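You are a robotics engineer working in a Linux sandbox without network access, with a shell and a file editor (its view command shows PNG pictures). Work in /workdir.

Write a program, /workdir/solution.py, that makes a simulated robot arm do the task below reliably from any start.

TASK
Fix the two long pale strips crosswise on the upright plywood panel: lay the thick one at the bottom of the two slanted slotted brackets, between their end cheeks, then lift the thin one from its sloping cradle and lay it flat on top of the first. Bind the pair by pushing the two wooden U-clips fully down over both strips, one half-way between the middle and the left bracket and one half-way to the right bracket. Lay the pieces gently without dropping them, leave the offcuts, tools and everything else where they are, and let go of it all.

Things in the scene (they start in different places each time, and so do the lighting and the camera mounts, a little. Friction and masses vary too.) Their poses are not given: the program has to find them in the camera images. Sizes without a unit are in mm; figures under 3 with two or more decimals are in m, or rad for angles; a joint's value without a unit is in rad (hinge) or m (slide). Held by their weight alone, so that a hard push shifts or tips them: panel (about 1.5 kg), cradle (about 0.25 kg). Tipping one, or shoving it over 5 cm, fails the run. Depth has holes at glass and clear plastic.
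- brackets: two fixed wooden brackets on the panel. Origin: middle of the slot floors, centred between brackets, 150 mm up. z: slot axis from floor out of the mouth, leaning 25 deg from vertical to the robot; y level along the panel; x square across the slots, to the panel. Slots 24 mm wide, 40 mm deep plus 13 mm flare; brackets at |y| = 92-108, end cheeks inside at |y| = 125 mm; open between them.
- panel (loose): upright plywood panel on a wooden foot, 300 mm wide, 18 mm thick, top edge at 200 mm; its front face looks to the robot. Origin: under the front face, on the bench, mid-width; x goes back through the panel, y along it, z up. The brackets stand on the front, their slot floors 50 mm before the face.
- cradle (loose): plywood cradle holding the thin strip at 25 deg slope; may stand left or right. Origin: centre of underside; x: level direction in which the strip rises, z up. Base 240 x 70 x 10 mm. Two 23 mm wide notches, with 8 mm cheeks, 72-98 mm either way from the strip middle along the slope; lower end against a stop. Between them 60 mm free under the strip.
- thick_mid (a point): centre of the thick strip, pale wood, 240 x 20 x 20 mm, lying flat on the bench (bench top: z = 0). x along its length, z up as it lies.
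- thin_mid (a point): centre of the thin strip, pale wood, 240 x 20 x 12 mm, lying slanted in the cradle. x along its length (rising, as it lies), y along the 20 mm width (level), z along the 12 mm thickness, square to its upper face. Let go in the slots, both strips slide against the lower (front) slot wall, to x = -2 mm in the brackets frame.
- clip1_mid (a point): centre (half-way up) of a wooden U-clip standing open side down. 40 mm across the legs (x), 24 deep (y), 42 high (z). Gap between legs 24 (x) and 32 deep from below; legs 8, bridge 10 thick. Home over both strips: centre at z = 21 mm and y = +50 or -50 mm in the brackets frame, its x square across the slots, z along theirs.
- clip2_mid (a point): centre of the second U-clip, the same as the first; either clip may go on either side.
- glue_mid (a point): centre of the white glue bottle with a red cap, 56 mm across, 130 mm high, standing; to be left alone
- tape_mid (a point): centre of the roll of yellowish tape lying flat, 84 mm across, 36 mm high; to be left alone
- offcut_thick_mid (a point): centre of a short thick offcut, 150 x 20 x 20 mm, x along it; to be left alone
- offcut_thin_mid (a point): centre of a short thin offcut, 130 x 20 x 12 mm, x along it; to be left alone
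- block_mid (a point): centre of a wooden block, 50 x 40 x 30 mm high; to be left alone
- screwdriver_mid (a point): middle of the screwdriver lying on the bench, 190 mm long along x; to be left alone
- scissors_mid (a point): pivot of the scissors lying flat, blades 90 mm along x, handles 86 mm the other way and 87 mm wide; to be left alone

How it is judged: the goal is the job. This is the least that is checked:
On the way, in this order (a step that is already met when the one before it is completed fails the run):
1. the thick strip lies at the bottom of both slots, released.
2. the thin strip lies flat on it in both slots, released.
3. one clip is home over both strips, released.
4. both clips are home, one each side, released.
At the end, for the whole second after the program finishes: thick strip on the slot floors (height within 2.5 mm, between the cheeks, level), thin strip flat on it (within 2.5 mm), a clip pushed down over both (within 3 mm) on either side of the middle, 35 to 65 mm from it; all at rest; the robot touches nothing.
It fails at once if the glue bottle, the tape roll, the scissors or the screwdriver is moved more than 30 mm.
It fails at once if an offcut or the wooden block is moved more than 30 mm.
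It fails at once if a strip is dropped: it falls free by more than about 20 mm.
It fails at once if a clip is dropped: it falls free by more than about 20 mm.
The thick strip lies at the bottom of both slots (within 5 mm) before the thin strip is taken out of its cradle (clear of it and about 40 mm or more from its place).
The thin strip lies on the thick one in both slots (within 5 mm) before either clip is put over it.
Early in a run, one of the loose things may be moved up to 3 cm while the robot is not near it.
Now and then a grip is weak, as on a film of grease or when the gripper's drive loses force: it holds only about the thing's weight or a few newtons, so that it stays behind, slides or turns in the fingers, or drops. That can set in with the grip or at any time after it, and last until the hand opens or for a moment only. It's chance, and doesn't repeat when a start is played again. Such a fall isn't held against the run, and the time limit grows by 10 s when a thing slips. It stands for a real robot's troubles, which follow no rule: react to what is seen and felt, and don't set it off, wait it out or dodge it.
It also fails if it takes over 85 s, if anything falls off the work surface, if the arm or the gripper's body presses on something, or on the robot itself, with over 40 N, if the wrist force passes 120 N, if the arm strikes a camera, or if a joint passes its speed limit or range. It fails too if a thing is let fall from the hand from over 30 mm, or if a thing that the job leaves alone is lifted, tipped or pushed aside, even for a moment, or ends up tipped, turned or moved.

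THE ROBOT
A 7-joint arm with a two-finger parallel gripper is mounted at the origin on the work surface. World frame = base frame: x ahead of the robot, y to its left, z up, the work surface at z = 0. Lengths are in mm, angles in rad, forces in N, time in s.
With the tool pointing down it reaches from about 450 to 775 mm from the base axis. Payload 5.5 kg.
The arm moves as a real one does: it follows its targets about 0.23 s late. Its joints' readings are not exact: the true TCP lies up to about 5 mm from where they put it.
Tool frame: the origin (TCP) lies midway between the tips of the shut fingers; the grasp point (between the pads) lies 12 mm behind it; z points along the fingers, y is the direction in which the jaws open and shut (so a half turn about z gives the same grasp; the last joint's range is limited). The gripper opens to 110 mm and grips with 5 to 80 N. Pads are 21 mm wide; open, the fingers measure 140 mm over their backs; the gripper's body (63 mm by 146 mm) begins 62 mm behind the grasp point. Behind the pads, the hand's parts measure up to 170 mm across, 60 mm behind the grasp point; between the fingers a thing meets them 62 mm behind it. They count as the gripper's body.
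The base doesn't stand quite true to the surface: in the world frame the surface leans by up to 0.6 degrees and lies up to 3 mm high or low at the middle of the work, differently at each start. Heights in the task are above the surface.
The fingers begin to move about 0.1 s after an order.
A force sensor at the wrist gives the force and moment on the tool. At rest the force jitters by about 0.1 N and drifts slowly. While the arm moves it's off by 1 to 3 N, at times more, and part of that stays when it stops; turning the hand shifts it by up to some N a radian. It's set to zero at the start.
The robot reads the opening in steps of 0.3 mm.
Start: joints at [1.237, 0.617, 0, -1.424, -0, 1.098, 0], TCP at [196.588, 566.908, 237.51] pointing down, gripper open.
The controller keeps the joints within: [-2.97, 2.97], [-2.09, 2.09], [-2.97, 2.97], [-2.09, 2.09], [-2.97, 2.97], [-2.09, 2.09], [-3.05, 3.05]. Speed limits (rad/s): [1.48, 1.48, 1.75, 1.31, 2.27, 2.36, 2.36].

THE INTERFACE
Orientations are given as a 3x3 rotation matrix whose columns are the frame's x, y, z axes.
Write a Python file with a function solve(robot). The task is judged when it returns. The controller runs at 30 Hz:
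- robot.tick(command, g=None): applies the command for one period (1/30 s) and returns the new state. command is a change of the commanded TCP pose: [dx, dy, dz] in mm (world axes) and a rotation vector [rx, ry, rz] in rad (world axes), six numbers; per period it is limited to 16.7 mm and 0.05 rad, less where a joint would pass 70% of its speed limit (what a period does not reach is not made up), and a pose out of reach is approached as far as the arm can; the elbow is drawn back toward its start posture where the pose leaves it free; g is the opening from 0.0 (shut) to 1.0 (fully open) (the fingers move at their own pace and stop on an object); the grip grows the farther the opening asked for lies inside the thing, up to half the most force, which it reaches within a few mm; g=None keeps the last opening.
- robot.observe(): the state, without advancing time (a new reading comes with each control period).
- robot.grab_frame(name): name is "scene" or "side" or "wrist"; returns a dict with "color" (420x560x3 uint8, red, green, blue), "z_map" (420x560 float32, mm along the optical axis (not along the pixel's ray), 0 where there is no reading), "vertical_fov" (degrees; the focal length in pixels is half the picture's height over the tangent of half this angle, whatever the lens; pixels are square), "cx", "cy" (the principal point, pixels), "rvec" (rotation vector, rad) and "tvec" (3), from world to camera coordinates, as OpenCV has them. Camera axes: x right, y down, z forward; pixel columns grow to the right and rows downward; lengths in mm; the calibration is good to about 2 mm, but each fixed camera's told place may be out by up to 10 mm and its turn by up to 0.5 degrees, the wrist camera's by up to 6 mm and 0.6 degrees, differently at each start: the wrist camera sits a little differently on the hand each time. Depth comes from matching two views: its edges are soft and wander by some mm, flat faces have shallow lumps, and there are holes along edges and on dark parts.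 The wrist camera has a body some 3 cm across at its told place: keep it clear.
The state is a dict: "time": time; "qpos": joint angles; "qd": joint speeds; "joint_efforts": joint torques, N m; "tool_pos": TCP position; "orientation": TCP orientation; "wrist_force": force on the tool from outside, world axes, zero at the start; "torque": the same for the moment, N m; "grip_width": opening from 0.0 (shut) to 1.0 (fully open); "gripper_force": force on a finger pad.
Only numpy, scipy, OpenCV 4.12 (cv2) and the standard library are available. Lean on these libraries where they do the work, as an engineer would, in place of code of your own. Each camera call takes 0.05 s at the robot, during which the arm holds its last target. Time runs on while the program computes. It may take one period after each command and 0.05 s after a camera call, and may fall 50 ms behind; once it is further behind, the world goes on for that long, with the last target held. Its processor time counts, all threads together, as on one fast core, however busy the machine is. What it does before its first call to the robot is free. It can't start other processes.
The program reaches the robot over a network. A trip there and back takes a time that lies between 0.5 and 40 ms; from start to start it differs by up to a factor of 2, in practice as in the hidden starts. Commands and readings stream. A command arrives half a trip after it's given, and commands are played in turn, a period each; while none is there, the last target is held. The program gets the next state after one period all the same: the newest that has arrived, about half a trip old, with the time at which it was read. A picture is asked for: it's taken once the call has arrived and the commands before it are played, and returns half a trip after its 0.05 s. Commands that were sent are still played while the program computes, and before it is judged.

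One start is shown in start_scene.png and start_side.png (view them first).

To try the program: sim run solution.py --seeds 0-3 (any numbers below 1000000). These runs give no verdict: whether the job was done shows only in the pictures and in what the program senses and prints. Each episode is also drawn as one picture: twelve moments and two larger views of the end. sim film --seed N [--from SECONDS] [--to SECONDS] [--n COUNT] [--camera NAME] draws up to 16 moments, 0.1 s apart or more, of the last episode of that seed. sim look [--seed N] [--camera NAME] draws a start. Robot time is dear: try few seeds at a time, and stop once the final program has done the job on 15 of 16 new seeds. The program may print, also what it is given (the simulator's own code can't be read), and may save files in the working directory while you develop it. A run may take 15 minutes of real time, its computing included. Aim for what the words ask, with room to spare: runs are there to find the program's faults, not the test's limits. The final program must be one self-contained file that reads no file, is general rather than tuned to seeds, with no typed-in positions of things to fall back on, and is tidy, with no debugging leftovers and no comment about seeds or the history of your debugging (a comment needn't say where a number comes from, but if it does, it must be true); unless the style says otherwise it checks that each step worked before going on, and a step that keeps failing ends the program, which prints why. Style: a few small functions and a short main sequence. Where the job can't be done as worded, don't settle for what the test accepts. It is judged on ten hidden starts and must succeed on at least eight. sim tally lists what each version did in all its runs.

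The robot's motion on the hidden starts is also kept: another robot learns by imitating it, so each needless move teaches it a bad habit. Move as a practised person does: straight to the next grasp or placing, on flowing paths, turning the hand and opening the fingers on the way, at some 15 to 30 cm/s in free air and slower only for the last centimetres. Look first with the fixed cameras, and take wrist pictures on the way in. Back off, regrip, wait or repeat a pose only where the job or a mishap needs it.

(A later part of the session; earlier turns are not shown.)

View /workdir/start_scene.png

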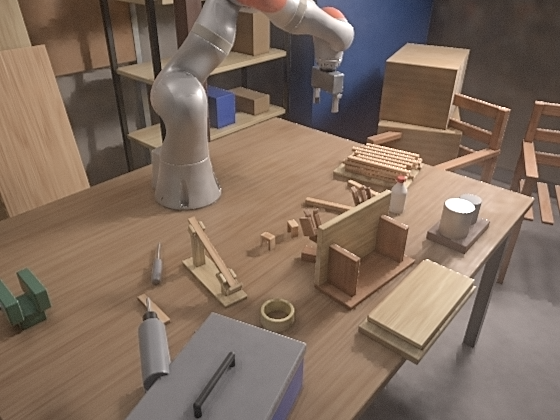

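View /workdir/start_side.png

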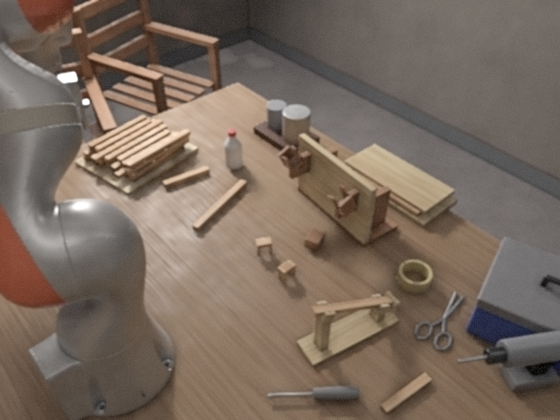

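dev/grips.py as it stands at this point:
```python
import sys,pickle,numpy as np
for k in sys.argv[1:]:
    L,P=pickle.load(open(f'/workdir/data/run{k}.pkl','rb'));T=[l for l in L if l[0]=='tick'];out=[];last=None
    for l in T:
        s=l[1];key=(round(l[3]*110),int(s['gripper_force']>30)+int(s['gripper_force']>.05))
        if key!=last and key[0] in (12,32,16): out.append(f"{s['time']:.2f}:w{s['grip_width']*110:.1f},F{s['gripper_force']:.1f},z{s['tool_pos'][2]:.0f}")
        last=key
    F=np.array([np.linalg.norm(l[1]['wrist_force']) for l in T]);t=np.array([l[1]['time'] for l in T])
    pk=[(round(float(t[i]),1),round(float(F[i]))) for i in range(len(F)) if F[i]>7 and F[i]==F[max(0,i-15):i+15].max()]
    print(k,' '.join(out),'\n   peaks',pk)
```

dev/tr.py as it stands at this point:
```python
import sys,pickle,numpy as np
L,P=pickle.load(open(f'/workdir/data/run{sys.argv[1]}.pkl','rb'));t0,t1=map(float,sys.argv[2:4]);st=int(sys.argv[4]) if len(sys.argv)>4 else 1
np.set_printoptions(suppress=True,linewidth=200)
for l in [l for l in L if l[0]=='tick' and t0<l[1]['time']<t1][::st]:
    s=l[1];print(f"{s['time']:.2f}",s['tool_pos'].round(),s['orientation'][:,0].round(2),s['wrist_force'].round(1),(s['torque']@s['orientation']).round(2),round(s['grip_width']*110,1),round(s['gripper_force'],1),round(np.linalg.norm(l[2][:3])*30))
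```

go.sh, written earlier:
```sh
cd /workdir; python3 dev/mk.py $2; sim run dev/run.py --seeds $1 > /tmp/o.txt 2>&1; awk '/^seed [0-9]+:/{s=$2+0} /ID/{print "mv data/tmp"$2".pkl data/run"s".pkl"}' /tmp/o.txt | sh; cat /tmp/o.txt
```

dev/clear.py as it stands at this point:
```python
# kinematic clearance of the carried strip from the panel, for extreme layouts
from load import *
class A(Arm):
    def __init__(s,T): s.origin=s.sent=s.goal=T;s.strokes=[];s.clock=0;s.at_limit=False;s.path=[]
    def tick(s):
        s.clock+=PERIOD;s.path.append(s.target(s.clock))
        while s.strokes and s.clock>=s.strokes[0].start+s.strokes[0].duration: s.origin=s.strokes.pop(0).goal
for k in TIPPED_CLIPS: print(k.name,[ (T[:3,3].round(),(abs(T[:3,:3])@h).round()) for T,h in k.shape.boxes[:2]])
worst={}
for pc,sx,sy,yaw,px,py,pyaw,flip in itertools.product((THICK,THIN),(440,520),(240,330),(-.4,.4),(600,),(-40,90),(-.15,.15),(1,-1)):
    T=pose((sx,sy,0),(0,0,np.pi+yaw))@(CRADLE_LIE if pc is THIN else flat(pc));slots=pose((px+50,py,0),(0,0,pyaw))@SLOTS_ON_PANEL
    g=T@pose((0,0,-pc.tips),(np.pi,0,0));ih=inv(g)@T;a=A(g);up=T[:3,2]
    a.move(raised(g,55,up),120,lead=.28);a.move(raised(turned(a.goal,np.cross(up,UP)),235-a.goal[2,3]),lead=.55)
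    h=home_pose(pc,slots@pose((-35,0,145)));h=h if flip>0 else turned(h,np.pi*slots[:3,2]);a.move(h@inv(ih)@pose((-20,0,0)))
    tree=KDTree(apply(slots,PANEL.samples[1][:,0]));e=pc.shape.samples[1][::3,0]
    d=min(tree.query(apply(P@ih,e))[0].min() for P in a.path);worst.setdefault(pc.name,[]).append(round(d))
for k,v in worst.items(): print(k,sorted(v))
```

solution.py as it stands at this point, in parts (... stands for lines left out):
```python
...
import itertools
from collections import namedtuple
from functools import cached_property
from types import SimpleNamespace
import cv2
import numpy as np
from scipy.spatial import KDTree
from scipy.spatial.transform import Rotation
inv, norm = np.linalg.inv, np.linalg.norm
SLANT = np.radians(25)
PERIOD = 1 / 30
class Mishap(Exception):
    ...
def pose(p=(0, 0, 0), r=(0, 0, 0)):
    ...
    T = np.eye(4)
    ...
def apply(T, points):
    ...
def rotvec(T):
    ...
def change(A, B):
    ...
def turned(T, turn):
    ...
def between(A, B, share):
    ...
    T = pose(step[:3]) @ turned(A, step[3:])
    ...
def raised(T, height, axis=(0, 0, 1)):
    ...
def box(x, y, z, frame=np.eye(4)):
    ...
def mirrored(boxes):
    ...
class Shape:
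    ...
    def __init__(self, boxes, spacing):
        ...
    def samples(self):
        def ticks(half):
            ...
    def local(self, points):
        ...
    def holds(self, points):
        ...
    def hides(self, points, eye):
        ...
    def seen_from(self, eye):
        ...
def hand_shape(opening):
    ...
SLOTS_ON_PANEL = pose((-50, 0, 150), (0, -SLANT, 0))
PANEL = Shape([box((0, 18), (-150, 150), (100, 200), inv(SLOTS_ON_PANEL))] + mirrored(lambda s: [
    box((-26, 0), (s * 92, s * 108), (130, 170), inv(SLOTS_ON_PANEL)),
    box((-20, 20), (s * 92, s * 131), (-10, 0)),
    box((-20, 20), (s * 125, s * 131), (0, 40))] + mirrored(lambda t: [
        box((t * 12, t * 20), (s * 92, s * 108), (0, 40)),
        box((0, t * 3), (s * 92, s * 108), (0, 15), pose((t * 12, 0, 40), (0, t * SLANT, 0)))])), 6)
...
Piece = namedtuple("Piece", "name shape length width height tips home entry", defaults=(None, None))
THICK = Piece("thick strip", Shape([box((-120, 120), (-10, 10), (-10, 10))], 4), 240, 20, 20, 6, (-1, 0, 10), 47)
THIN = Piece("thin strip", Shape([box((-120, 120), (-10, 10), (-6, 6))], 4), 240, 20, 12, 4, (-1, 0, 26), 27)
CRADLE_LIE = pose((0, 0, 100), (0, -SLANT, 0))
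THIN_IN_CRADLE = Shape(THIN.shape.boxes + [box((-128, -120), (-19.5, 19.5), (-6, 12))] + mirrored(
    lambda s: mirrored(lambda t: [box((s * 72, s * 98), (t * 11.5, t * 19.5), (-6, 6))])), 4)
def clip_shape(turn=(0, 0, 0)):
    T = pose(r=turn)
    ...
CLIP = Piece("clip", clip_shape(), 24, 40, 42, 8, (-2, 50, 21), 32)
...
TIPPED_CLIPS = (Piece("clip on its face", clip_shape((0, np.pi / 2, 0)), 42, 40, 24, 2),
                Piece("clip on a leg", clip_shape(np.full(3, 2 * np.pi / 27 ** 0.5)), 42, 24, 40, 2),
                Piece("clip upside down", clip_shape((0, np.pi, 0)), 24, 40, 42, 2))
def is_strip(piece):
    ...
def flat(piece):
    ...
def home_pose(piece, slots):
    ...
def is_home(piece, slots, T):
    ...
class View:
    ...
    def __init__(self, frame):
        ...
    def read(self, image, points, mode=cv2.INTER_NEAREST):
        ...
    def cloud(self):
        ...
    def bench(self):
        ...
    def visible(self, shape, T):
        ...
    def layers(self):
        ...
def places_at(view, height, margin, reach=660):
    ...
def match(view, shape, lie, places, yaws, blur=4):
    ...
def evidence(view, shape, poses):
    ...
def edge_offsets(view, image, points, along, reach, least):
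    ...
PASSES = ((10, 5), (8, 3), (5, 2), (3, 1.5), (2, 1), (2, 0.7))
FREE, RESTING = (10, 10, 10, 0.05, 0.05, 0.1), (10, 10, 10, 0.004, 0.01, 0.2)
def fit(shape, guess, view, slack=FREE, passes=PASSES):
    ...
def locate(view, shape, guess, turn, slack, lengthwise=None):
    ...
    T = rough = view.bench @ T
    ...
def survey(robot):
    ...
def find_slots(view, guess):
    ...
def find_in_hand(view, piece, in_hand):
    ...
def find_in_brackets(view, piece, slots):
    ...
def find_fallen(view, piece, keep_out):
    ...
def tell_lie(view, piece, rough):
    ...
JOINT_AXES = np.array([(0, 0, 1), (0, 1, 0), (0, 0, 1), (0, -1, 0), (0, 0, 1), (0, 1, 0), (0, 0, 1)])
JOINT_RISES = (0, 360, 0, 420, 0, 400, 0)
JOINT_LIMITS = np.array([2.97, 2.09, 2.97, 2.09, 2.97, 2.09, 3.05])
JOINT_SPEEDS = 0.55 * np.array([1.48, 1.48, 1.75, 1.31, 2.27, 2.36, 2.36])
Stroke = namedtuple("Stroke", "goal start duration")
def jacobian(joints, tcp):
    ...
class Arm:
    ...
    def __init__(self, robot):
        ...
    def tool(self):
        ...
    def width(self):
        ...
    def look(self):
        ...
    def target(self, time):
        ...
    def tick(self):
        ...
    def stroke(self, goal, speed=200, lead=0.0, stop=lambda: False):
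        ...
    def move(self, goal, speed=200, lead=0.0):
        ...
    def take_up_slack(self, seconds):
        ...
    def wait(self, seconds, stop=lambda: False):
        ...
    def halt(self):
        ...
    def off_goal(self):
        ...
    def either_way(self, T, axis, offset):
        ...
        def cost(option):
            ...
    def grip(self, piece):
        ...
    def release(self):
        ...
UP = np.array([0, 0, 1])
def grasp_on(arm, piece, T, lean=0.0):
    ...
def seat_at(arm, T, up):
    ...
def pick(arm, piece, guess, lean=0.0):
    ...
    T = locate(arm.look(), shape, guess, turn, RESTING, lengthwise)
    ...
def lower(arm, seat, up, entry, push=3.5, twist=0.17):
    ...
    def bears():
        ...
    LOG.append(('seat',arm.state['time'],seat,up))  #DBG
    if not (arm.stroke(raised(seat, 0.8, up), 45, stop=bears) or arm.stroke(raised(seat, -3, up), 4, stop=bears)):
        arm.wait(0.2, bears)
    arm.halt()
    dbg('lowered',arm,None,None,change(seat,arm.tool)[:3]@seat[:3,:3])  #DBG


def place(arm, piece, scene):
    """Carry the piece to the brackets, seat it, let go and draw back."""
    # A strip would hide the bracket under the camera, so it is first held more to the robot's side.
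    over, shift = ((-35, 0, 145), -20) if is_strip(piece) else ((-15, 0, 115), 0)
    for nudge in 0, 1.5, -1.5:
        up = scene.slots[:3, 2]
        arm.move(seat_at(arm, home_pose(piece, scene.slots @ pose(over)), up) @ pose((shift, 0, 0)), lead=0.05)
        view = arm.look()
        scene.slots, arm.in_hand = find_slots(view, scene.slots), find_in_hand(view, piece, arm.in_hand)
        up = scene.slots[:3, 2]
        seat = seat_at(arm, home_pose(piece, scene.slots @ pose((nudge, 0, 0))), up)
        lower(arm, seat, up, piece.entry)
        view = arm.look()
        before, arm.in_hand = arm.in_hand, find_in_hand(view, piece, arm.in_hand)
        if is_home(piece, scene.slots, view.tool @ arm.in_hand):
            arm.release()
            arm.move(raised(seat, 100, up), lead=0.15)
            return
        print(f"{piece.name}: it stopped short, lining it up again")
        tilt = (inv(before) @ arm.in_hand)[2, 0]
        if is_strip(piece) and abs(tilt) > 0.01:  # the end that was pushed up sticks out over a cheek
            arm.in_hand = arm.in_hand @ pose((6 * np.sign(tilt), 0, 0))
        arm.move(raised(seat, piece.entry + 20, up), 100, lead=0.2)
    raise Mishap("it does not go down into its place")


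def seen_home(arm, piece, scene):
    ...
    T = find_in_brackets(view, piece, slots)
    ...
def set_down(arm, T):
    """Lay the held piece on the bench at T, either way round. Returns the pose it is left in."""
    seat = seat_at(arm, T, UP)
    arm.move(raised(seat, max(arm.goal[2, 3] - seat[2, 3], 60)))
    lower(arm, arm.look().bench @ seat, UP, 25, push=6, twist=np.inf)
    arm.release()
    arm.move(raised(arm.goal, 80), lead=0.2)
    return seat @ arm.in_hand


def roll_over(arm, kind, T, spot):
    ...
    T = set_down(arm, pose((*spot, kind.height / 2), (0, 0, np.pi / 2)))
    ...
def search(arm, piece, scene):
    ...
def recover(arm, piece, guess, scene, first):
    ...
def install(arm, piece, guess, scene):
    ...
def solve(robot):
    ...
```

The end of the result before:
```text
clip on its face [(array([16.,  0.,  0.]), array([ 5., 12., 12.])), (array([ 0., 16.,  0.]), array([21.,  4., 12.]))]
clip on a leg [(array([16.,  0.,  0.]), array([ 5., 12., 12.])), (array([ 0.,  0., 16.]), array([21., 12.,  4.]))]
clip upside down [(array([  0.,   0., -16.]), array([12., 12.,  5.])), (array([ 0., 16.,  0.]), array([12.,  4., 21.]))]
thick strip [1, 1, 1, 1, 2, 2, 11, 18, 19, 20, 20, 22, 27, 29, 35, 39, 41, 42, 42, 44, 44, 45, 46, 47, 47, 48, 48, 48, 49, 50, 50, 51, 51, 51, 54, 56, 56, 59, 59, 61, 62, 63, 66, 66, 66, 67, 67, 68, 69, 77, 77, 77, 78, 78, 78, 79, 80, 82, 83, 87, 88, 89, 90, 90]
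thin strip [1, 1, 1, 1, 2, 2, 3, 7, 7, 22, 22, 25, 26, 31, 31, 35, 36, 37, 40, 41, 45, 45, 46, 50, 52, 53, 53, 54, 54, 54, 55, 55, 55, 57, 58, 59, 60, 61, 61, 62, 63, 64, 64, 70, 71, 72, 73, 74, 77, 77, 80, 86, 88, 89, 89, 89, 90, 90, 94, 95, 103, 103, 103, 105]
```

```bash
cd /workdir/dev; sed -i 's/;worst.setdefault/;ds=[tree.query(apply(P@ih,e))[0].min() for P in a.path];d<21 and print(pc.name,sx,sy,yaw,py,pyaw,flip,round(d),(a.path[np.argmin(ds)][:3,3]-g[:3,3]).round());worst.setdefault/' clear.py; python3 clear.py; cd ..;  sh dev/go.sh 2,4,5 | grep -v -E "gripped|File|~~|drawn"; python3 dev/grips.py 2 4 5
```

```text
clip on its face [(array([16.,  0.,  0.]), array([ 5., 12., 12.])), (array([ 0., 16.,  0.]), array([21.,  4., 12.]))]
clip on a leg [(array([16.,  0.,  0.]), array([ 5., 12., 12.])), (array([ 0.,  0., 16.]), array([21., 12.,  4.]))]
clip upside down [(array([  0.,   0., -16.]), array([12., 12.,  5.])), (array([ 0., 16.,  0.]), array([12.,  4., 21.]))]
thick strip 440 240 -0.4 90 -0.15 1 19 [  2.  -4. 172.]
thick strip 440 240 -0.4 90 -0.15 -1 18 [  2.  -2. 181.]
thick strip 440 240 -0.4 90 0.15 1 2 [  1.  -3. 151.]
thick strip 440 240 -0.4 90 0.15 -1 2 [  1.  -2. 170.]
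thick strip 520 240 -0.4 90 -0.15 1 1 [  0.   0. 118.]
thick strip 520 240 -0.4 90 -0.15 -1 1 [  0.   0. 118.]
thick strip 520 240 -0.4 90 0.15 1 1 [  0. -11. 184.]
thick strip 520 240 -0.4 90 0.15 -1 1 [ -0.  -3. 190.]
thick strip 520 240 0.4 90 -0.15 1 20 [ -0.  -2. 180.]
thick strip 520 240 0.4 90 0.15 1 20 [  0.  -8. 207.]
thick strip 520 330 -0.4 90 0.15 1 11 [  1. -22. 202.]
thin strip 440 240 -0.4 90 -0.15 1 7 [ 23. -12. 107.]
thin strip 440 240 -0.4 90 -0.15 -1 3 [ 22. -10. 106.]
thin strip 440 240 -0.4 90 0.15 1 2 [ 24. -16. 108.]
thin strip 440 240 -0.4 90 0.15 -1 1 [ 22. -10.  91.]
thin strip 520 240 -0.4 90 -0.15 1 1 [ 21. -10.  91.]
thin strip 520 240 -0.4 90 -0.15 -1 2 [21. -9. 83.]
thin strip 520 240 -0.4 90 0.15 1 1 [18. -8. 52.]
thin strip 520 240 -0.4 90 0.15 -1 1 [18. -8. 52.]
thin strip 520 330 -0.4 90 0.15 1 7 [ 20. -26. 123.]
thick strip [1, 1, 1, 1, 2, 2, 11, 18, 19, 20, 20, 22, 27, 29, 35, 39, 41, 42, 42, 44, 44, 45, 46, 47, 47, 48, 48, 48, 49, 50, 50, 51, 51, 51, 54, 56, 56, 59, 59, 61, 62, 63, 66, 66, 66, 67, 67, 68, 69, 77, 77, 77, 78, 78, 78, 79, 80, 82, 83, 87, 88, 89, 90, 90]
thin strip [1, 1, 1, 1, 2, 2, 3, 7, 7, 22, 22, 25, 26, 31, 31, 35, 36, 37, 40, 41, 45, 45, 46, 50, 52, 53, 53, 54, 54, 54, 55, 55, 55, 57, 58, 59, 60, 61, 61, 62, 63, 64, 64, 70, 71, 72, 73, 74, 77, 77, 80, 86, 88, 89, 89, 89, 90, 90, 94, 95, 103, 103, 103, 105]
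seed 2: ran (36.63 s, 0.1 s of it while the program computed)
  peaks (forces smoothed over 0.04 s; joint_speed as a share of its limit): {'wrist_N': 19.03, 'joint_speed': 0.49}
  printed:
    survey [([652.0, 34.0], 0.35), ([460.0, -270.0], 0.59), ([455.0, 295.0], 0.46), ([475.0, 100.0], 0.71), ([460.0, -60.0], 0.54)]
      4.6 pick 0.89 0.98 22.0 [-22.8, -11.1, -3.6, -0.7, 0.4, -3.4] [2.2, -1.1, -0.1, -0.8, 0.1, 0.1]
      8.7 slots 0.44 0.94 19.0 [-6.9, -9.6, -1.9, 0.2, -0.4, 2.9] [3.7, 0.9, -0.7, -0.0, -0.2, 0.4]
      8.7 inhand 1.0 0.0 0.0 [0.0, 0.0, 0.2, 0.0, 0.1, -0.0]
     11.4 lowered [-0.0, -0.2, -0.6]
     11.4 inhand 1.0 0.0 0.0 [0.0, 0.0, 0.0, 0.0, 0.2, -0.0]
     12.1 check 1.0 [-0.7, -0.4, 0.5, 0.0, 0.4, 0.1]
     14.0 pick 0.68 0.91 107.0 [-1.2, -22.7, -1.2, -0.5, -0.3, -1.1] [-0.4, -2.7, 0.3, -0.6, 0.1, -1.1]
     17.9 slots 0.33 0.91 121.0 [0.4, -1.3, -1.3, 0.1, 0.3, -0.2] [1.1, -0.8, -0.4, -0.1, 0.5, -2.7]
     17.9 inhand 0.99 0.0 0.0 [-0.0, -0.0, -0.1, 0.0, 0.1, 0.0]
     20.2 lowered [-0.0, -0.2, 0.0]
     20.2 inhand 1.0 0.0 0.0 [0.0, 0.0, 0.1, 0.0, 0.0, -0.0]
     21.0 check 1.0 [-1.1, 0.0, 0.4, 0.1, 0.4, -0.3]
     22.0 pick 0.51 0.91 99.0 [-12.4, -10.1, -2.1, -0.6, 0.3, -2.8] [-2.4, -5.1, 0.3, -0.5, 0.5, 12.2]
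     25.0 slots 0.31 0.95 52.0 [1.7, 0.7, -2.3, -0.2, -0.4, 0.2] [7.3, 46.1, -0.7, -0.3, -0.1, 0.2]
     25.0 inhand 1.0 0.0 0.0 [-0.8, -0.0, 0.5, 0.0, 0.1, -0.0]
     27.1 lowered [0.1, -0.2, -0.6]
     27.1 inhand 0.98 0.0 0.0 [-0.1, -0.0, -0.1, -0.0, 0.3, 0.0]
     27.9 check 1.0 [-1.7, -0.8, 0.5, -0.5, -0.2, -0.5]
     28.9 pick 0.89 0.96 99.0 [-1.1, 8.1, -1.9, 0.6, -0.0, 1.1] [-1.0, -1.9, -0.1, 0.5, 0.3, 1.1]
     31.8 slots 0.34 0.92 156.0 [-0.9, -0.0, -1.0, 0.4, 0.4, -0.3] [4.9, 0.4, -0.1, 0.2, 0.7, -0.3]
     31.8 inhand 1.0 0.0 0.0 [0.1, 0.0, -0.5, 0.0, 1.3, 0.0]
     34.1 lowered [-0.0, -0.2, 0.3]
     34.1 inhand 0.98 0.0 0.0 [-0.0, 0.0, 0.0, 0.0, -0.0, -0.0]
     34.8 check 1.0 [-1.8, -1.5, 0.5, -0.5, 0.2, -0.1]
    ID 375288
seed 4: ran (35.3 s, 0.23 s of it while the program computed)
  peaks (forces smoothed over 0.04 s; joint_speed as a share of its limit): {'wrist_N': 29.93, 'joint_speed': 0.55}
  printed:
    survey [([637.0, -6.0], 0.41), ([435.0, 270.0], 0.51), ([470.0, -295.0], 0.69), ([465.0, -75.0], 0.72), ([460.0, 50.0], 0.58)]
      2.1 pick 0.82 1.0 30.0 [37.4, 10.7, 0.8, -1.3, 0.5, -2.0] [-12.6, 0.6, 0.1, -0.9, 0.0, 1.5]
      6.4 slots 0.53 0.95 315.0 [23.3, 9.3, -0.1, 0.4, 0.1, 1.3] [2.4, -0.1, -0.6, 0.1, -0.2, 1.3]
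      6.4 inhand 0.97 0.0 0.0 [-0.0, 0.0, -0.2, 0.0, 0.0, -0.0]
      9.2 lowered [-0.0, 0.1, -0.7]
      9.2 inhand 0.98 0.0 0.0 [-0.0, 0.0, -0.1, 0.0, 0.0, -0.0]
     10.0 check 1.0 [-0.7, 0.0, 0.7, -0.2, 0.7, 0.1]
     12.2 pick 0.7 0.93 119.0 [12.6, 2.4, 2.4, -0.4, 0.7, 1.0] [1.2, 1.5, 0.5, 0.2, -0.1, 1.0]
     16.5 slots 0.4 0.94 62.0 [0.3, -2.6, -0.2, -0.6, -0.1, -0.3] [-0.2, 1.6, -0.5, -0.3, -0.3, -2.8]
     16.5 inhand 0.98 0.0 0.0 [-0.0, 0.0, -0.5, 0.0, -0.0, -0.0]
     18.8 lowered [0.0, -0.0, -0.5]
     18.8 inhand 0.97 0.0 0.0 [-0.0, 0.0, -0.2, 0.0, 0.1, -0.0]
     19.6 check 1.0 [-1.0, 0.0, 0.6, 0.0, 0.6, -0.1]
     20.6 pick 0.84 0.99 99.0 [18.9, 1.9, 0.7, -0.9, -0.1, -17.1] [-1.1, 1.7, -0.0, -0.4, 0.1, 12.9]
     23.5 slots 0.38 0.94 154.0 [-0.2, -0.1, 0.4, -0.1, 0.1, 0.1] [4.5, -1.1, -0.4, 0.3, 0.0, 0.1]
     23.5 inhand 0.97 0.0 0.0 [-0.3, 0.0, -0.4, 0.0, -0.6, 0.0]
     25.7 lowered [-0.1, -0.1, -0.6]
     25.7 inhand 0.95 0.0 0.0 [-0.1, 0.0, -0.0, 0.0, 0.6, -0.0]
     26.5 check 0.99 [-2.0, -1.2, 0.6, -0.5, 0.2, -0.2]
     27.6 pick 0.87 0.96 99.0 [12.8, 3.0, 1.3, -0.9, 0.3, 9.6] [-2.3, -2.2, -0.1, -0.4, -0.1, -5.4]
     30.6 slots 0.34 0.95 36.0 [1.3, -0.7, -0.7, 0.0, -0.5, 0.3] [10.9, 53.2, -1.4, 0.4, -0.6, 0.3]
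     30.6 inhand 0.96 0.0 0.0 [-0.9, 0.0, -0.2, 0.0, 0.4, 0.0]
     32.6 lowered [0.1, -0.2, -1.2]
     32.6 inhand 0.96 0.0 0.0 [0.0, 0.0, 0.0, -0.0, -0.0, 0.0]
     33.4 check 1.0 [-1.6, -1.1, 0.8, -0.5, 0.5, 0.3]
    ID 361014
seed 5: ran (36.43 s, 0.12 s of it while the program computed)
  peaks (forces smoothed over 0.04 s; joint_speed as a share of its limit): {'wrist_N': 18.59, 'joint_speed': 0.55}
  printed:
    survey [([612.0, -34.0], 0.36), ([485.0, -295.0], 0.65), ([470.0, 305.0], 0.34), ([445.0, -105.0], 0.76), ([440.0, 55.0], 0.68)]
      4.8 pick 0.77 1.0 20.0 [-5.5, -6.4, -5.2, -0.6, 0.3, -1.1] [-35.6, 3.6, 0.3, -0.6, -0.0, -1.1]
      8.6 slots 0.55 0.95 305.0 [28.1, -22.5, -4.4, 0.7, 0.1, -2.4] [2.3, -0.7, -0.1, -0.0, -0.2, 0.1]
      8.6 inhand 0.99 0.0 0.0 [-0.0, 0.0, -0.2, 0.0, 0.2, -0.0]
     11.1 lowered [-0.0, 0.1, -1.2]
     11.1 inhand 0.99 0.0 0.0 [0.0, 0.0, 0.1, 0.0, -0.0, -0.0]
     11.9 check 1.0 [-0.7, -0.0, 0.4, -0.0, 1.7, 0.1]
     13.8 pick 0.67 0.93 104.0 [17.8, -20.7, -0.8, -0.4, 0.1, 5.9] [-2.4, -1.0, 0.4, -0.3, -0.1, -1.1]
     17.9 slots 0.44 0.91 243.0 [0.4, 0.6, -4.0, -0.0, 0.2, 0.1] [4.5, 2.5, 0.3, -0.7, -0.1, 0.1]
     17.9 inhand 0.99 0.0 0.0 [0.0, 0.0, -0.9, 0.0, -0.1, -0.0]
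     20.2 lowered [-0.0, -0.0, -0.4]
     20.2 inhand 1.0 0.0 0.0 [0.0, -0.0, -0.3, 0.0, -0.2, 0.0]
     20.9 check 0.99 [0.0, 0.0, 0.2, -0.1, 0.7, 0.2]
     21.9 pick 0.88 0.95 99.0 [2.5, -4.4, -3.9, 0.8, 0.1, 9.3] [2.5, 0.9, 0.1, 0.1, 0.1, -5.7]
     24.8 slots 0.27 0.94 170.0 [0.6, -0.3, -3.6, -0.0, 0.0, 0.1] [5.0, 1.7, 0.2, -0.8, -0.2, -2.4]
     24.8 inhand 0.97 0.0 0.0 [-0.6, 0.0, -0.5, 0.0, -0.3, -0.0]
     26.9 lowered [-0.1, 0.2, -0.6]
     26.9 inhand 0.96 0.0 0.0 [-0.0, 0.0, -0.1, 0.0, 0.2, -0.0]
     27.6 check 1.0 [-1.5, -0.6, 0.5, -0.7, 0.4, 0.7]
     28.9 pick 0.92 0.97 99.0 [0.6, -10.2, -2.6, 0.2, 0.3, -4.5] [0.6, 0.0, 0.0, -0.4, 0.1, -4.5]
     31.8 slots 0.34 0.94 84.0 [-0.2, 0.1, -4.1, 0.0, -0.2, -0.1] [4.2, 7.0, 0.3, -0.7, -0.4, -0.1]
     31.8 inhand 0.98 0.0 0.0 [-0.3, 0.0, -0.2, 0.0, 1.2, -0.0]
     33.9 lowered [0.0, 0.1, -0.7]
     33.9 inhand 0.99 0.0 0.0 [-0.0, 0.0, -0.1, -0.0, 0.2, -0.0]
     34.6 check 1.0 [-1.8, 0.1, 0.3, -0.3, 0.2, 0.0]
    ID 340490
3 run
2 6.08:w36.0,F0.0,z1 6.25:w20.8,F1.1,z1 6.28:w19.8,F40.0,z1 15.49:w36.0,F0.0,z96 15.69:w19.5,F40.0,z95 23.36:w56.0,F0.0,z12 23.52:w40.9,F0.3,z11 23.56:w39.5,F40.0,z11 30.22:w56.0,F0.0,z12 30.42:w39.5,F40.0,z11 
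   peaks [(11.4, 15), (20.2, 16), (27.1, 15), (34.2, 15)]
4 3.62:w36.0,F0.0,z6 3.83:w19.8,F40.0,z5 13.71:w36.0,F0.0,z100 13.91:w19.8,F40.0,z99 21.93:w56.0,F0.0,z14 22.13:w39.5,F40.0,z14 29.00:w56.0,F0.0,z15 29.20:w39.5,F40.0,z14 
   peaks [(9.3, 22), (18.9, 24), (25.8, 27), (32.6, 17)]
5 6.22:w36.0,F0.0,z-0 6.38:w19.8,F32.0,z-1 15.29:w36.0,F0.0,z96 15.46:w19.8,F28.8,z96 15.49:w19.8,F40.0,z96 19.99:w19.8,F30.0,z166 23.20:w56.0,F0.0,z10 23.37:w39.8,F24.9,z9 23.40:w39.5,F40.0,z9 30.21:w56.0,F0.0,z11 30.38:w39.8,F31.7,z11 
   peaks [(6.4, 7), (11.1, 18), (26.9, 15), (33.9, 15)]
```

```bash
cd /workdir; python3 - <<'E'
s=open('solution.py').read()
a=s.index("def lower");b=s.index("def place(")
s=s[:a]+'''def lower(arm, seat, up, entry, overrun, push=3.5, twist=0.17):
    """Line up over the seat and lower the held piece onto it, creeping on by `overrun` until it bears.

    Stops wherever it meets the force `push` or, about the jaws' axis, the moment `twist`.
    """
    arm.move(raised(seat, entry + 10, up), 160, lead=0.05)
    arm.wait(0.5, lambda: norm(np.cross(arm.off_goal(), up)) < 3)
    felt = []

    def bears():
        felt.append((arm.state["wrist_force"] @ up, arm.state["torque"] @ seat[:3, 1]))
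        force, moment = felt[-1] - np.median(felt[-20:], 0)
        return force > push or abs(moment) > twist

    LOG.append(('seat',arm.state['time'],seat,up))  #DBG
    touched = arm.stroke(raised(seat, 1.5 if overrun else 0.7, up), 50, stop=bears)
    if overrun and not touched:
        touched = arm.stroke(raised(seat, -overrun, up), 3, stop=bears)
    if not touched:
        arm.wait(0.5, lambda: bears() or norm(arm.off_goal()) < 0.4)
    arm.halt()
    dbg('lowered',arm,None,None,change(seat,arm.tool)[:3]@seat[:3,:3])  #DBG


'''+s[b:]
s=s.replace("lower(arm, seat, up, piece.entry)","lower(arm, seat, up, piece.entry, overrun=0 if is_strip(piece) else 2.5)")
s=s.replace("UP, 25, push=6","UP, 25, overrun=2.5, push=6")
open('solution.py','w').write(s)
E
cat > dev/inj.py <<'E'
PLAN=%s
_tick=Rec.tick
ST=dict(n=0,t=None,prev=0,done=False)
def tick(s,c,g=None):
    k=int(abs([l for l in LOG if l[0]=='frame'][0][1]['tvec'][0])*1000)
    n,d=PLAN[k] if isinstance(PLAN,dict) else PLAN
    if ST['n']==n and d<NOW[0]-ST['t']<d+.25:
        if not ST['done']: print('INJECT',NOW[0],s.r.observe()['tool_pos'].round())
        ST['done']=True;g=g+.15
    x=_tick(s,c,g)
    if x['gripper_force']>20 and ST['prev']<=20 and (ST['t'] is None or NOW[0]-ST['t']>4): ST['n']+=1;ST['t']=NOW[0]
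    ST['prev']=x['gripper_force'];return x
Rec.tick=tick
E
cat > dev/inject.sh <<'E'
cd /workdir; python3 -c "import sys;open('/tmp/inj.py','w').write(open('dev/inj.py').read()%sys.argv[1])" "$2"; sh dev/go.sh $1 /tmp/inj.py | grep -v -E "gripped|drawn|inhand [01]"
E
sh dev/inject.sh 2,4,5 '{375288:(3,0.9),361014:(1,1.9),340490:(2,2.0)}'
```

```text
seed 2: ran (63.02 s, 1.93 s of it while the program computed)
  peaks (forces smoothed over 0.04 s; joint_speed as a share of its limit): {'wrist_N': 43.08, 'joint_speed': 0.7}
  printed:
    survey [([652.0, 34.0], 0.35), ([460.0, -270.0], 0.59), ([455.0, 295.0], 0.46), ([475.0, 100.0], 0.71), ([460.0, -60.0], 0.54)]
      4.6 pick 0.89 0.98 22.0 [-22.8, -11.1, -3.6, -0.7, 0.4, -3.4] [2.2, -1.1, -0.1, -0.8, 0.1, 0.1]
      8.7 slots 0.44 0.94 19.0 [-6.9, -9.6, -1.9, 0.2, -0.4, 2.9] [3.7, 0.9, -0.7, -0.0, -0.2, 0.4]
     11.2 lowered [0.0, 0.1, -0.8]
     12.0 check 0.99 [-0.7, -0.8, 0.5, 0.0, 0.4, 0.1]
     13.9 pick 0.68 0.9 110.0 [-1.3, -22.7, -1.2, -0.6, -0.3, -1.3] [-0.5, -2.7, 0.3, -0.6, 0.1, -1.3]
     17.7 slots 0.34 0.93 113.0 [-0.3, -1.3, -1.4, 0.0, 0.1, -0.2] [0.5, -0.8, -0.5, -0.1, 0.4, -0.2]
     19.9 lowered [0.0, 0.0, -0.9]
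     20.7 check 1.0 [-1.0, -0.8, 0.5, 0.1, 0.5, -0.2]
     21.7 pick 0.54 0.92 99.0 [-12.5, -10.2, -2.2, -0.5, 0.4, -2.4] [-2.4, -5.2, 0.2, -0.4, 0.5, 12.6]
    INJECT 24.1417 [476. -59. 122.]
    clip: it slipped out of the fingers
    24.6083 [548. -29. 225.]
     26.6 check 0.51 [-0.8, -0.4, -9.9, -0.8, -0.6, 0.2]
     26.6 check 0.5 [-7.8, -0.4, -10.3, -0.3, 1.1, -0.1]
     26.6 check 0.35 [-10.9, -0.6, -0.8, 0.3, 0.9, 0.1]
     26.6 fallen clip 0.24 [480.0, 125.0, 21.0, 0.0, 0.0, 15.0]
     26.6 fallen clip on its face 0.72 [480.0, -80.0, 12.0, -0.0, -0.0, -120.0]
     26.6 fallen clip on a leg 0.24 [470.0, 125.0, 20.0, 0.0, 0.0, 105.0]
     26.6 fallen clip upside down 0.31 [550.0, 220.0, 21.0, 0.0, 0.0, 75.0]
     27.9 pick 0.02 0.69 99.0 [-3.5, -9.5, -20.3, 0.7, -0.1, 10.4] [-8.6, 0.6, -17.9, 0.4, -0.2, -4.6]
     27.9 pick 0.02 0.35 99.0 [-8.4, -0.8, -20.7, 0.1, 0.3, 26.1] [-3.5, -0.7, -18.3, -0.1, 0.1, 13.6]
     27.9 pick 0.03 0.69 99.0 [-3.5, -9.5, -20.3, 0.7, -0.1, 10.4] [-8.6, 0.6, -17.9, 0.5, -0.2, -4.6]
     27.9 pick 0.02 0.47 99.0 [10.5, -7.2, -20.9, 0.3, 0.4, -1.0] [-9.6, 2.9, -18.5, 0.1, 0.2, 9.0]
     27.9 pick 0.85 1.0 99.0 [-0.5, -2.2, -2.6, -0.5, 0.9, 4.7] [-0.5, -2.2, -0.3, -0.7, 0.7, 2.2]
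        clip on its face 0.0 368 234
     27.9 pick 0.72 0.69 99.0 [-1.1, -1.0, -2.4, 0.0, 0.6, 4.4] [-1.2, -0.9, -0.1, -0.2, 0.5, -0.6]
     27.9 pick 0.47 0.74 99.0 [-0.3, -2.3, -2.6, -0.4, 0.7, 5.2] [-0.4, -2.3, -0.3, -0.6, 0.5, 2.7]
     27.9 pick 0.63 0.8 99.0 [-1.0, -0.9, -2.4, 0.1, 0.7, 5.0] [-1.0, -0.9, -0.0, -0.1, 0.5, -0.0]
        clip on its face 4.7 206 207
     27.9 pick 0.02 0.31 99.0 [-7.0, 0.6, -18.4, -0.5, 0.6, 5.9] [-2.1, 0.7, -16.0, -0.6, 0.4, 10.9]
     27.9 pick 0.03 0.67 99.0 [-4.1, -9.4, -18.7, 0.1, -0.2, 10.9] [-9.2, 0.7, -16.3, -0.1, -0.4, -4.1]
     27.9 pick 0.02 0.34 99.0 [-14.9, 2.1, -18.3, -0.2, 0.3, 19.9] [-5.0, -2.8, -16.0, -0.4, 0.0, 9.9]
     27.9 pick 0.03 0.56 99.0 [-3.8, -10.5, -18.5, 0.3, 0.6, 3.8] [-8.8, -0.4, -16.1, 0.0, 0.4, 1.3]
     27.9 pick 0.1 0.17 99.0 [1.6, -17.0, -4.2, -0.1, 0.2, 27.1] [-3.5, 3.1, -1.7, -0.3, -0.0, 17.1]
     27.9 pick 0.14 0.27 99.0 [-19.2, 15.8, -0.0, 0.0, -0.1, 9.4] [-4.3, 0.8, 2.2, -0.2, -0.3, -5.6]
     27.9 pick 0.09 0.39 99.0 [-0.1, -11.0, -12.4, 0.3, 0.1, 27.9] [-5.2, 4.0, -10.0, 0.1, -0.1, 17.9]
     27.9 pick 0.12 0.12 99.0 [4.2, -3.1, -9.9, -0.3, -0.4, 5.3] [-10.8, -3.0, -7.5, -0.5, -0.6, 0.3]
    found the clip on its face, rolling it over
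     30.4 pick 0.89 0.98 99.0 [0.7, -1.2, -2.8, 0.2, -0.2, 0.1] [0.7, -1.2, 0.1, 0.3, -0.2, 0.1]
     35.2 lowered [0.0, -0.1, 0.3]
     36.2 pick 0.94 1.0 99.0 [0.6, 0.1, -3.5, -0.6, -0.3, 0.3] [0.6, 0.1, 0.0, -0.5, -0.1, 2.8]
     42.1 lowered [2.3, 0.2, -1.8]
     45.4 check 0.32 [-0.8, 2.3, -10.3, 2.4, -0.4, -3.0]
     45.4 check 0.15 [-3.8, 13.8, -5.4, -1.2, -0.5, 1.3]
     45.4 check 0.0 [1.3, 1.5, 23.5, -0.3, 0.6, 1.0]
     45.4 fallen clip 0.8 [470.0, -200.0, 21.0, 0.0, 0.0, 90.0]
     45.4 fallen clip on its face 0.44 [300.0, -340.0, 12.0, -0.0, -0.0, -135.0]
     45.4 fallen clip on a leg 0.71 [470.0, -200.0, 20.0, 0.0, 0.0, 180.0]
     45.4 fallen clip upside down 0.21 [470.0, -200.0, 21.0, -0.0, -0.0, -90.0]
     47.1 pick 0.87 0.96 99.0 [2.7, -0.4, -3.3, 0.5, 0.1, -0.1] [-2.3, -0.2, -0.3, 0.0, 0.1, -5.1]
        clip 0.0 236 246
     47.1 pick 0.59 0.6 99.0 [-2.1, 7.8, -2.9, 0.5, 0.7, -2.1] [-2.1, 2.9, 0.0, 0.1, 0.7, 2.9]
     47.1 pick 0.85 0.95 99.0 [2.6, -0.3, -3.3, 0.7, 0.1, 0.1] [2.6, -0.1, -0.3, 0.3, 0.0, 7.6]
        clip 3.1 236 234
     47.1 pick 0.62 0.45 99.0 [-3.6, 8.4, -2.9, 0.4, 0.5, 19.1] [-3.6, 3.5, 0.1, -0.1, 0.5, 4.1]
     47.1 pick 0.04 0.04 99.0 [-31.5, -13.1, -19.1, 0.4, 0.1, -7.5] [-1.5, 7.0, -16.0, -0.0, 0.0, 7.5]
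     47.1 pick 0.02 0.93 99.0 [31.5, -25.8, -27.0, 0.5, 0.0, -9.5] [1.5, 4.3, -23.8, 0.0, -0.0, -2.0]
     47.1 pick 0.04 0.03 99.0 [33.4, -13.7, -21.8, 0.5, 0.0, -8.0] [-1.6, 6.4, -18.7, 0.0, -0.0, 2.0]
     47.1 pick 0.01 0.68 99.0 [53.6, -25.5, -27.2, 0.4, -0.2, -15.4] [-1.4, -5.5, -24.0, -0.1, -0.3, -2.9]
     47.1 pick 0.46 0.52 99.0 [5.7, 6.7, -1.0, 0.6, 0.1, 14.5] [0.7, 6.9, 2.0, 0.1, 0.1, -0.5]
     47.1 pick 0.73 0.83 99.0 [3.4, -0.3, -1.1, 0.6, 0.5, -0.8] [-1.6, -0.2, 1.9, 0.1, 0.5, -5.8]
        clip on a leg 1.6 178 250
     47.1 pick 0.46 0.56 99.0 [1.1, -9.8, -1.1, 0.4, 0.0, -14.7] [1.1, -4.7, 1.9, -0.0, -0.0, -2.2]
     47.1 pick 0.73 0.82 99.0 [1.5, -0.5, -1.1, 0.5, 0.3, 0.7] [-3.5, -0.3, 1.9, 0.0, 0.3, 0.7]
        clip on a leg 4.7 169 259
     47.1 pick 0.19 0.73 99.0 [2.6, -0.0, -3.8, 0.6, 0.2, 0.3] [-2.4, 5.1, -0.8, 0.2, 0.1, 7.8]
     47.1 pick 0.15 0.42 99.0 [-2.1, -22.6, -3.5, 0.6, -0.4, 10.6] [-2.1, -7.5, -0.4, 0.1, -0.5, 8.1]
     47.1 pick 0.2 0.82 99.0 [2.8, -0.0, -3.7, 0.5, 0.1, -0.2] [-2.3, 5.1, -0.7, 0.1, 0.2, -10.2]
        clip upside down 3.1 124 204
     47.1 pick 0.2 0.45 99.0 [9.4, -22.6, -3.1, 0.4, 1.0, -1.9] [4.4, -7.4, 0.0, -0.1, 1.1, -9.4]
     48.2 pick 0.92 0.96 99.0 [-0.3, 0.3, -2.8, 0.7, -0.0, 0.2] [-0.3, 0.5, 0.3, 0.2, -0.0, 0.2]
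     51.4 slots 0.37 0.94 151.0 [0.7, 2.8, -0.9, 0.7, 0.3, 0.5] [1.1, -0.4, -0.1, -0.1, 0.5, 0.5]
     53.5 lowered [0.0, -0.3, -0.8]
     54.3 check 0.99 [-1.6, 1.1, 0.1, -0.4, 0.3, -0.7]
     55.3 pick 0.93 0.93 99.0 [-2.5, 10.3, -1.1, 0.7, 0.2, 1.0] [-2.5, 0.5, 0.1, 0.1, 0.2, 1.0]
     58.2 slots 0.34 0.94 155.0 [-0.1, -0.0, -1.8, -0.1, -0.1, -0.2] [5.3, 1.9, -0.2, -0.8, 0.1, -0.2]
     60.4 lowered [0.0, -0.3, -0.9]
     61.1 check 0.99 [-1.8, 1.0, 0.4, -0.6, 0.3, 0.1]
    ID 375288
seed 4: ran (37.78 s, 0.14 s of it while the program computed)
  peaks (forces smoothed over 0.04 s; joint_speed as a share of its limit): {'wrist_N': 26.81, 'joint_speed': 0.55}
  printed:
    survey [([637.0, -6.0], 0.41), ([435.0, 270.0], 0.51), ([470.0, -295.0], 0.69), ([465.0, -75.0], 0.72), ([460.0, 50.0], 0.58)]
      2.1 pick 0.82 1.0 23.0 [37.3, 10.7, 0.8, -1.3, 0.4, -2.0] [-2.7, 0.6, -0.1, -0.9, -0.0, 1.5]
    thick strip: it slipped out of the fingers
    4.2833 [472. 281.  30.]
      4.8 pick 0.61 0.96 13.0 [27.8, 26.5, 0.6, -0.3, 0.6, -2.2] [-7.3, 1.4, 0.1, 0.0, 0.0, 1.3]
    INJECT 5.7333 [463. 295.  49.]
      9.0 slots 0.5 0.95 334.0 [23.3, 9.1, 0.0, 0.3, 0.2, 1.3] [2.5, -0.3, -0.5, 0.1, -0.1, 1.3]
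     11.6 lowered [-0.0, -0.1, -0.8]
     12.4 check 1.0 [-0.6, 0.0, 0.5, -0.4, 0.2, 0.1]
     14.6 pick 0.7 0.93 95.0 [12.8, 2.4, 2.2, -0.4, 0.8, 1.0] [1.4, 1.5, 0.3, 0.1, -0.1, 1.0]
     18.9 slots 0.4 0.94 53.0 [-0.1, -2.4, -0.2, -0.7, -0.0, -0.4] [4.4, 6.8, -0.6, -0.3, -0.2, -0.4]
     21.0 lowered [0.0, 0.1, -0.9]
     21.9 check 1.0 [-0.7, -0.0, 0.5, 0.1, -0.1, 0.1]
     22.8 pick 0.86 1.0 99.0 [19.1, 1.9, 0.6, -1.1, -0.2, -17.1] [-1.0, -3.3, -0.1, -0.7, -0.2, -2.1]
     25.7 slots 0.37 0.92 163.0 [-0.5, 0.3, 0.5, -0.0, 0.1, -0.1] [4.2, -0.7, -0.4, 0.4, -0.0, -0.1]
     28.1 lowered [-0.0, -0.1, -0.5]
     28.9 check 0.99 [-1.9, -1.2, 0.5, -0.4, 0.2, -0.4]
     30.0 pick 0.87 0.99 99.0 [12.8, 3.0, 1.4, -1.2, 0.3, 9.5] [-2.3, -2.2, 0.0, -0.7, -0.1, -5.5]
     33.0 slots 0.33 0.94 27.0 [1.2, -0.6, -0.7, -0.0, -0.6, 0.2] [10.8, 53.3, -1.4, 0.4, -0.7, 0.2]
     35.1 lowered [0.1, -0.1, -1.2]
     36.0 check 1.0 [-1.6, -1.0, 0.9, -0.7, 0.4, 0.3]
    ID 361014
seed 5: ran (43.16 s, 0.65 s of it while the program computed)
  peaks (forces smoothed over 0.04 s; joint_speed as a share of its limit): {'wrist_N': 15.52, 'joint_speed': 0.55}
  printed:
    survey [([612.0, -34.0], 0.36), ([485.0, -295.0], 0.65), ([470.0, 305.0], 0.34), ([445.0, -105.0], 0.76), ([440.0, 55.0], 0.68)]
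      4.8 pick 0.77 1.0 20.0 [-5.5, -6.4, -5.2, -0.6, 0.3, -1.1] [-35.6, 3.6, 0.3, -0.6, -0.0, -1.1]
      8.6 slots 0.55 0.95 305.0 [28.1, -22.5, -4.4, 0.7, 0.1, -2.5] [2.3, -0.7, -0.1, 0.0, -0.3, 0.0]
     11.1 lowered [-0.0, -0.1, -0.9]
     11.9 check 1.0 [-0.5, 0.0, 0.6, 0.0, 1.8, -0.1]
     13.8 pick 0.68 0.94 113.0 [17.8, -20.8, -0.7, -0.4, 0.1, 6.0] [-2.4, -1.0, 0.6, -0.3, -0.1, -1.0]
    INJECT 17.475 [547.  32. 266.]
    thin strip: it slipped out of the fingers
    17.9417 [542. -71. 279.]
     19.7 check 0.96 [-0.5, -1.6, -11.9, 0.3, -1.2, -0.1]
     19.7 check 0.95 [-0.8, -1.6, -11.9, 0.2, -1.2, -0.1]
     19.7 check 0.9 [-1.7, -1.6, -11.9, 0.2, -1.2, 0.0]
     19.7 fallen thin strip 0.76 [485.0, -70.0, 6.0, 0.0, 0.0, -80.0]
     21.5 pick 0.72 0.97 17.0 [1.1, -7.6, -3.9, 0.3, 0.7, -1.7] [1.1, -7.6, -0.3, -0.1, 0.4, -1.7]
     24.4 slots 0.33 0.92 196.0 [0.0, -0.0, -3.9, 0.1, 0.3, 0.0] [-0.7, 51.8, 1.0, -0.6, 0.0, 2.5]
     26.6 lowered [-0.0, -0.0, -0.8]
     27.3 check 1.0 [0.1, 0.0, 0.3, -0.1, 0.1, 0.1]
     28.3 pick 0.88 1.0 99.0 [2.5, -4.2, -4.1, 0.7, 0.0, 9.6] [-2.5, 1.1, -0.1, 0.1, 0.0, -5.4]
     31.2 slots 0.28 0.93 115.0 [0.4, 0.4, -3.6, -0.0, 0.0, 0.1] [4.7, 2.4, 0.2, -0.8, -0.2, -2.4]
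     33.4 lowered [-0.1, 0.1, -0.7]
     34.2 check 1.0 [-1.6, -0.7, 0.5, -0.6, 0.4, 0.6]
     35.4 pick 0.91 0.99 99.0 [-2.3, -10.1, -2.6, 0.4, 0.3, -7.8] [-2.4, 0.1, 0.1, -0.1, -0.0, 7.2]
     38.4 slots 0.32 0.95 74.0 [-0.3, 0.1, -4.0, -0.1, -0.2, -0.1] [-0.8, 7.1, 0.3, -0.9, -0.4, -2.6]
     40.5 lowered [-0.0, 0.0, -0.9]
     41.3 check 1.0 [-1.7, -0.2, 0.2, -0.2, 0.2, 0.7]
    ID 340490
3 run
```

```bash
cd /workdir; python3 dev/grips.py 2 4 5; sim film --seed 2 --from 31 --to 46 --n 16 --camera side; cat > dev/sp.py <<'E'
import sys,pickle,numpy as np
for k in sys.argv[1:]:
    L,P=pickle.load(open(f'/workdir/data/run{k}.pkl','rb'));T=[l[1] for l in L if l[0]=='tick']
    r=np.array([abs(s['qd'])/[1.48,1.48,1.75,1.31,2.27,2.36,2.36] for s in T]);m=r.max(1)
    for i in range(len(T)):
        if m[i]>.58 and m[i]==m[max(0,i-15):i+15].max(): print(k,round(T[i]['time'],1),r[i].round(2),T[i]['qpos'].round(2))
E
python3 dev/sp.py 2; python3 dev/tr.py 2 37 43 5
```

```text
2 6.08:w36.0,F0.0,z1 6.25:w20.8,F1.1,z1 6.28:w19.8,F40.0,z1 15.38:w36.0,F0.0,z96 15.57:w19.8,F40.0,z95 23.01:w56.0,F0.0,z12 23.21:w39.5,F40.0,z11 24.41:w47.9,F0.0,z183 31.77:w56.0,F0.0,z8 31.97:w39.5,F40.0,z7 37.95:w56.0,F0.0,z8 38.15:w39.5,F40.0,z7 49.50:w56.0,F0.0,z11 49.70:w39.5,F40.0,z10 56.63:w56.0,F0.0,z13 56.83:w39.5,F40.0,z12 
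   peaks [(35.3, 25), (42.1, 50), (53.7, 19), (56.9, 7), (60.5, 18)]
4 3.62:w36.0,F0.0,z6 3.82:w19.8,F40.0,z5 3.98:w19.8,F16.9,z5 4.25:w18.4,F0.0,z24 6.23:w37.4,F0.0,z5 6.43:w19.8,F40.0,z5 16.10:w36.0,F0.0,z99 16.30:w19.8,F40.0,z99 24.16:w56.0,F0.0,z14 24.36:w39.5,F40.0,z14 31.38:w56.0,F0.0,z15 31.58:w39.5,F40.0,z14 
   peaks [(28.2, 24), (35.1, 14)]
5 6.22:w36.0,F0.0,z-0 6.38:w19.8,F32.0,z-1 6.62:w19.8,F28.2,z1 15.31:w36.0,F0.0,z96 15.47:w19.8,F28.6,z96 15.51:w19.8,F40.0,z96 17.77:w28.2,F0.0,z276 22.98:w36.0,F0.0,z-1 23.05:w36.0,F3.4,z-2 23.18:w19.8,F40.7,z-2 29.61:w56.0,F0.0,z10 29.77:w39.8,F23.8,z9 29.81:w39.5,F40.0,z9 36.76:w56.0,F0.0,z11 36.92:w39.8,F26.7,z11 36.96:w39.8,F39.9,z11 
   peaks [(6.4, 7), (23.1, 8), (33.4, 14), (40.6, 13)]
picture: /workdir/pics/part_1_2.png
2 39.8 [0.7  0.05 0.43 0.22 0.28 0.2  0.41] [-0.31  0.7  -0.07 -1.8  -0.04  0.63 -1.91]
37.02 [ 473. -201.  101.] [ 0.   -0.94 -0.34] [0.1 0.3 1. ] [-0.01  0.5  -0.01] 56.0 0.0 121
37.18 [ 474. -201.   82.] [ 0.   -0.87 -0.5 ] [ 0.3 -0.8 -0.1] [-0.    0.74  0.  ] 56.0 0.0 164
37.35 [ 474. -201.   60.] [ 0.   -0.78 -0.63] [0.1 0.1 0.1] [0.   0.98 0.02] 56.0 0.0 138
37.52 [ 474. -201.   35.] [ 0.01 -0.73 -0.68] [-0.2 -0.3 -0.5] [-0.01  1.06  0.  ] 56.0 0.0 56
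37.68 [ 474. -201.   16.] [ 0.01 -0.72 -0.7 ] [-0.2 -0.4 -1.1] [-0.01  1.09  0.  ] 56.0 0.0 0
37.85 [ 474. -201.    9.] [ 0.01 -0.72 -0.7 ] [ 0.3 -0.2 -0.2] [-0.02  1.06  0.01] 56.0 0.0 0
38.02 [ 474. -201.    7.] [ 0.01 -0.71 -0.7 ] [ 0.  -0.2  0.1] [-0.01  1.04  0.  ] 56.0 0.0 0
38.18 [ 474. -201.    7.] [ 0.01 -0.71 -0.7 ] [-0.3 -0.5  2.2] [-0.09  0.78  0.04] 39.5 40.0 16
38.35 [ 474. -201.    8.] [ 0.01 -0.71 -0.7 ] [-0.  -0.1 -1.1] [-0.02  1.13  0.  ] 39.5 40.0 150
38.52 [ 474. -201.   18.] [ 0.01 -0.71 -0.7 ] [ 0.1  0.1 -2.3] [-0.    1.14  0.  ] 39.5 40.0 185
38.68 [ 474. -201.   42.] [ 0.01 -0.71 -0.7 ] [-0.2  0.1 -1.1] [-0.   1.1  0. ] 39.5 40.0 97
38.85 [ 474. -201.   67.] [ 0.01 -0.73 -0.69] [-0.1 -0.9  0.2] [-0.02  1.02 -0.  ] 39.5 40.0 2
39.02 [ 474. -201.   78.] [ 0.01 -0.77 -0.63] [-0.1 -0.8  0.3] [-0.01  0.98  0.  ] 39.5 40.0 2
39.18 [ 474. -200.   81.] [ 0.   -0.84 -0.54] [-0.1 -0.4 -0.3] [ 0.    0.85 -0.  ] 39.5 40.0 3
39.35 [ 473. -201.   80.] [ 0.   -0.92 -0.39] [ 0.6 -0.8  0.1] [0.01 0.62 0.  ] 39.5 40.0 3
39.52 [ 472. -201.   79.] [ 0.   -0.98 -0.2 ] [0.1 0.3 0. ] [0.01 0.3  0.02] 39.5 40.0 3
39.68 [ 472. -202.   79.] [ 0.   -1.   -0.03] [ 0.1  0.1 -0.4] [0.01 0.02 0.  ] 39.5 40.0 2
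39.85 [ 472. -203.   79.] [ 0.   -0.99  0.13] [ 0.1  0.3 -0.5] [ 0.   -0.19  0.01] 39.5 40.0 2
40.02 [ 472. -203.   80.] [ 0.   -0.97  0.25] [-0.4  0.3  0.2] [-0.01 -0.39 -0.  ] 39.5 40.0 1
40.18 [ 472. -203.   80.] [ 0.   -0.93  0.36] [-0.1 -0.5 -0.6] [ 0.01 -0.54 -0.  ] 39.5 40.0 1
40.35 [ 473. -203.   80.] [ 0.   -0.89  0.45] [-0.   0.1 -0.3] [ 0.01 -0.68 -0.  ] 39.5 40.0 1
40.52 [ 473. -203.   80.] [ 0.   -0.84  0.54] [-0.2  0.2 -0.3] [-0.01 -0.83 -0.01] 39.5 40.0 1
40.68 [ 473. -204.   80.] [ 0.   -0.79  0.62] [ 0.2  0.7 -0.6] [ 0.   -0.96 -0.01] 39.5 40.0 0
40.92 [ 473. -204.   81.] [ 0.   -0.75  0.66] [0.2 0.5 0.1] [-0. -1. -0.] 39.5 40.0 120
41.09 [ 474. -204.   74.] [-0.   -0.75  0.67] [0.  0.3 0.3] [ 0.   -0.99 -0.01] 39.5 40.0 49
41.26 [ 473. -204.   60.] [-0.   -0.74  0.67] [ 0.1 -0.2 -0.9] [-0.02 -1.07 -0.01] 39.5 40.0 41
41.42 [ 473. -204.   52.] [-0.01 -0.74  0.67] [-0.  -0.3 -0.4] [-0.01 -1.02 -0.01] 39.5 40.0 76
41.59 [ 473. -204.   43.] [-0.01 -0.74  0.67] [ 0.2  0.1 -0.2] [-0.01 -1.01 -0.01] 39.5 40.0 67
41.76 [ 473. -204.   32.] [-0.01 -0.74  0.67] [-0.1  0.4 -0.5] [-0.01 -1.04 -0.01] 39.5 40.0 19
41.92 [ 473. -204.   23.] [-0.01 -0.74  0.67] [-0.1  0.4 -0.9] [-0.02 -1.06 -0.  ] 39.5 40.0 1
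42.09 [ 473. -204.   21.] [-0.01 -0.74  0.67] [-3.3 10.9 48.5] [-0.53  4.04  0.02] 39.5 40.0 0
42.26 [ 473. -204.   20.] [-0.01 -0.76  0.65] [ 0.1 -0.3  0.4] [-0.03 -0.96 -0.01] 50.9 0.0 18
42.42 [ 473. -204.   21.] [-0.01 -0.77  0.63] [ 0.3 -0.2 -0.7] [-0.02 -0.95  0.  ] 55.5 0.0 170
42.59 [ 473. -204.   33.] [-0.01 -0.78  0.63] [ 0.1 -0.1 -1.4] [-0.02 -0.99 -0.01] 55.5 0.0 202
42.76 [ 473. -204.   60.] [-0.01 -0.78  0.63] [-0.4  0.5  0.2] [-0.01 -0.93 -0.01] 55.5 0.0 179
42.92 [ 474. -204.   90.] [-0.01 -0.78  0.63] [ 0.5 -0.2 -0.1] [-0.02 -0.93 -0.01] 96.7 0.0 229
```

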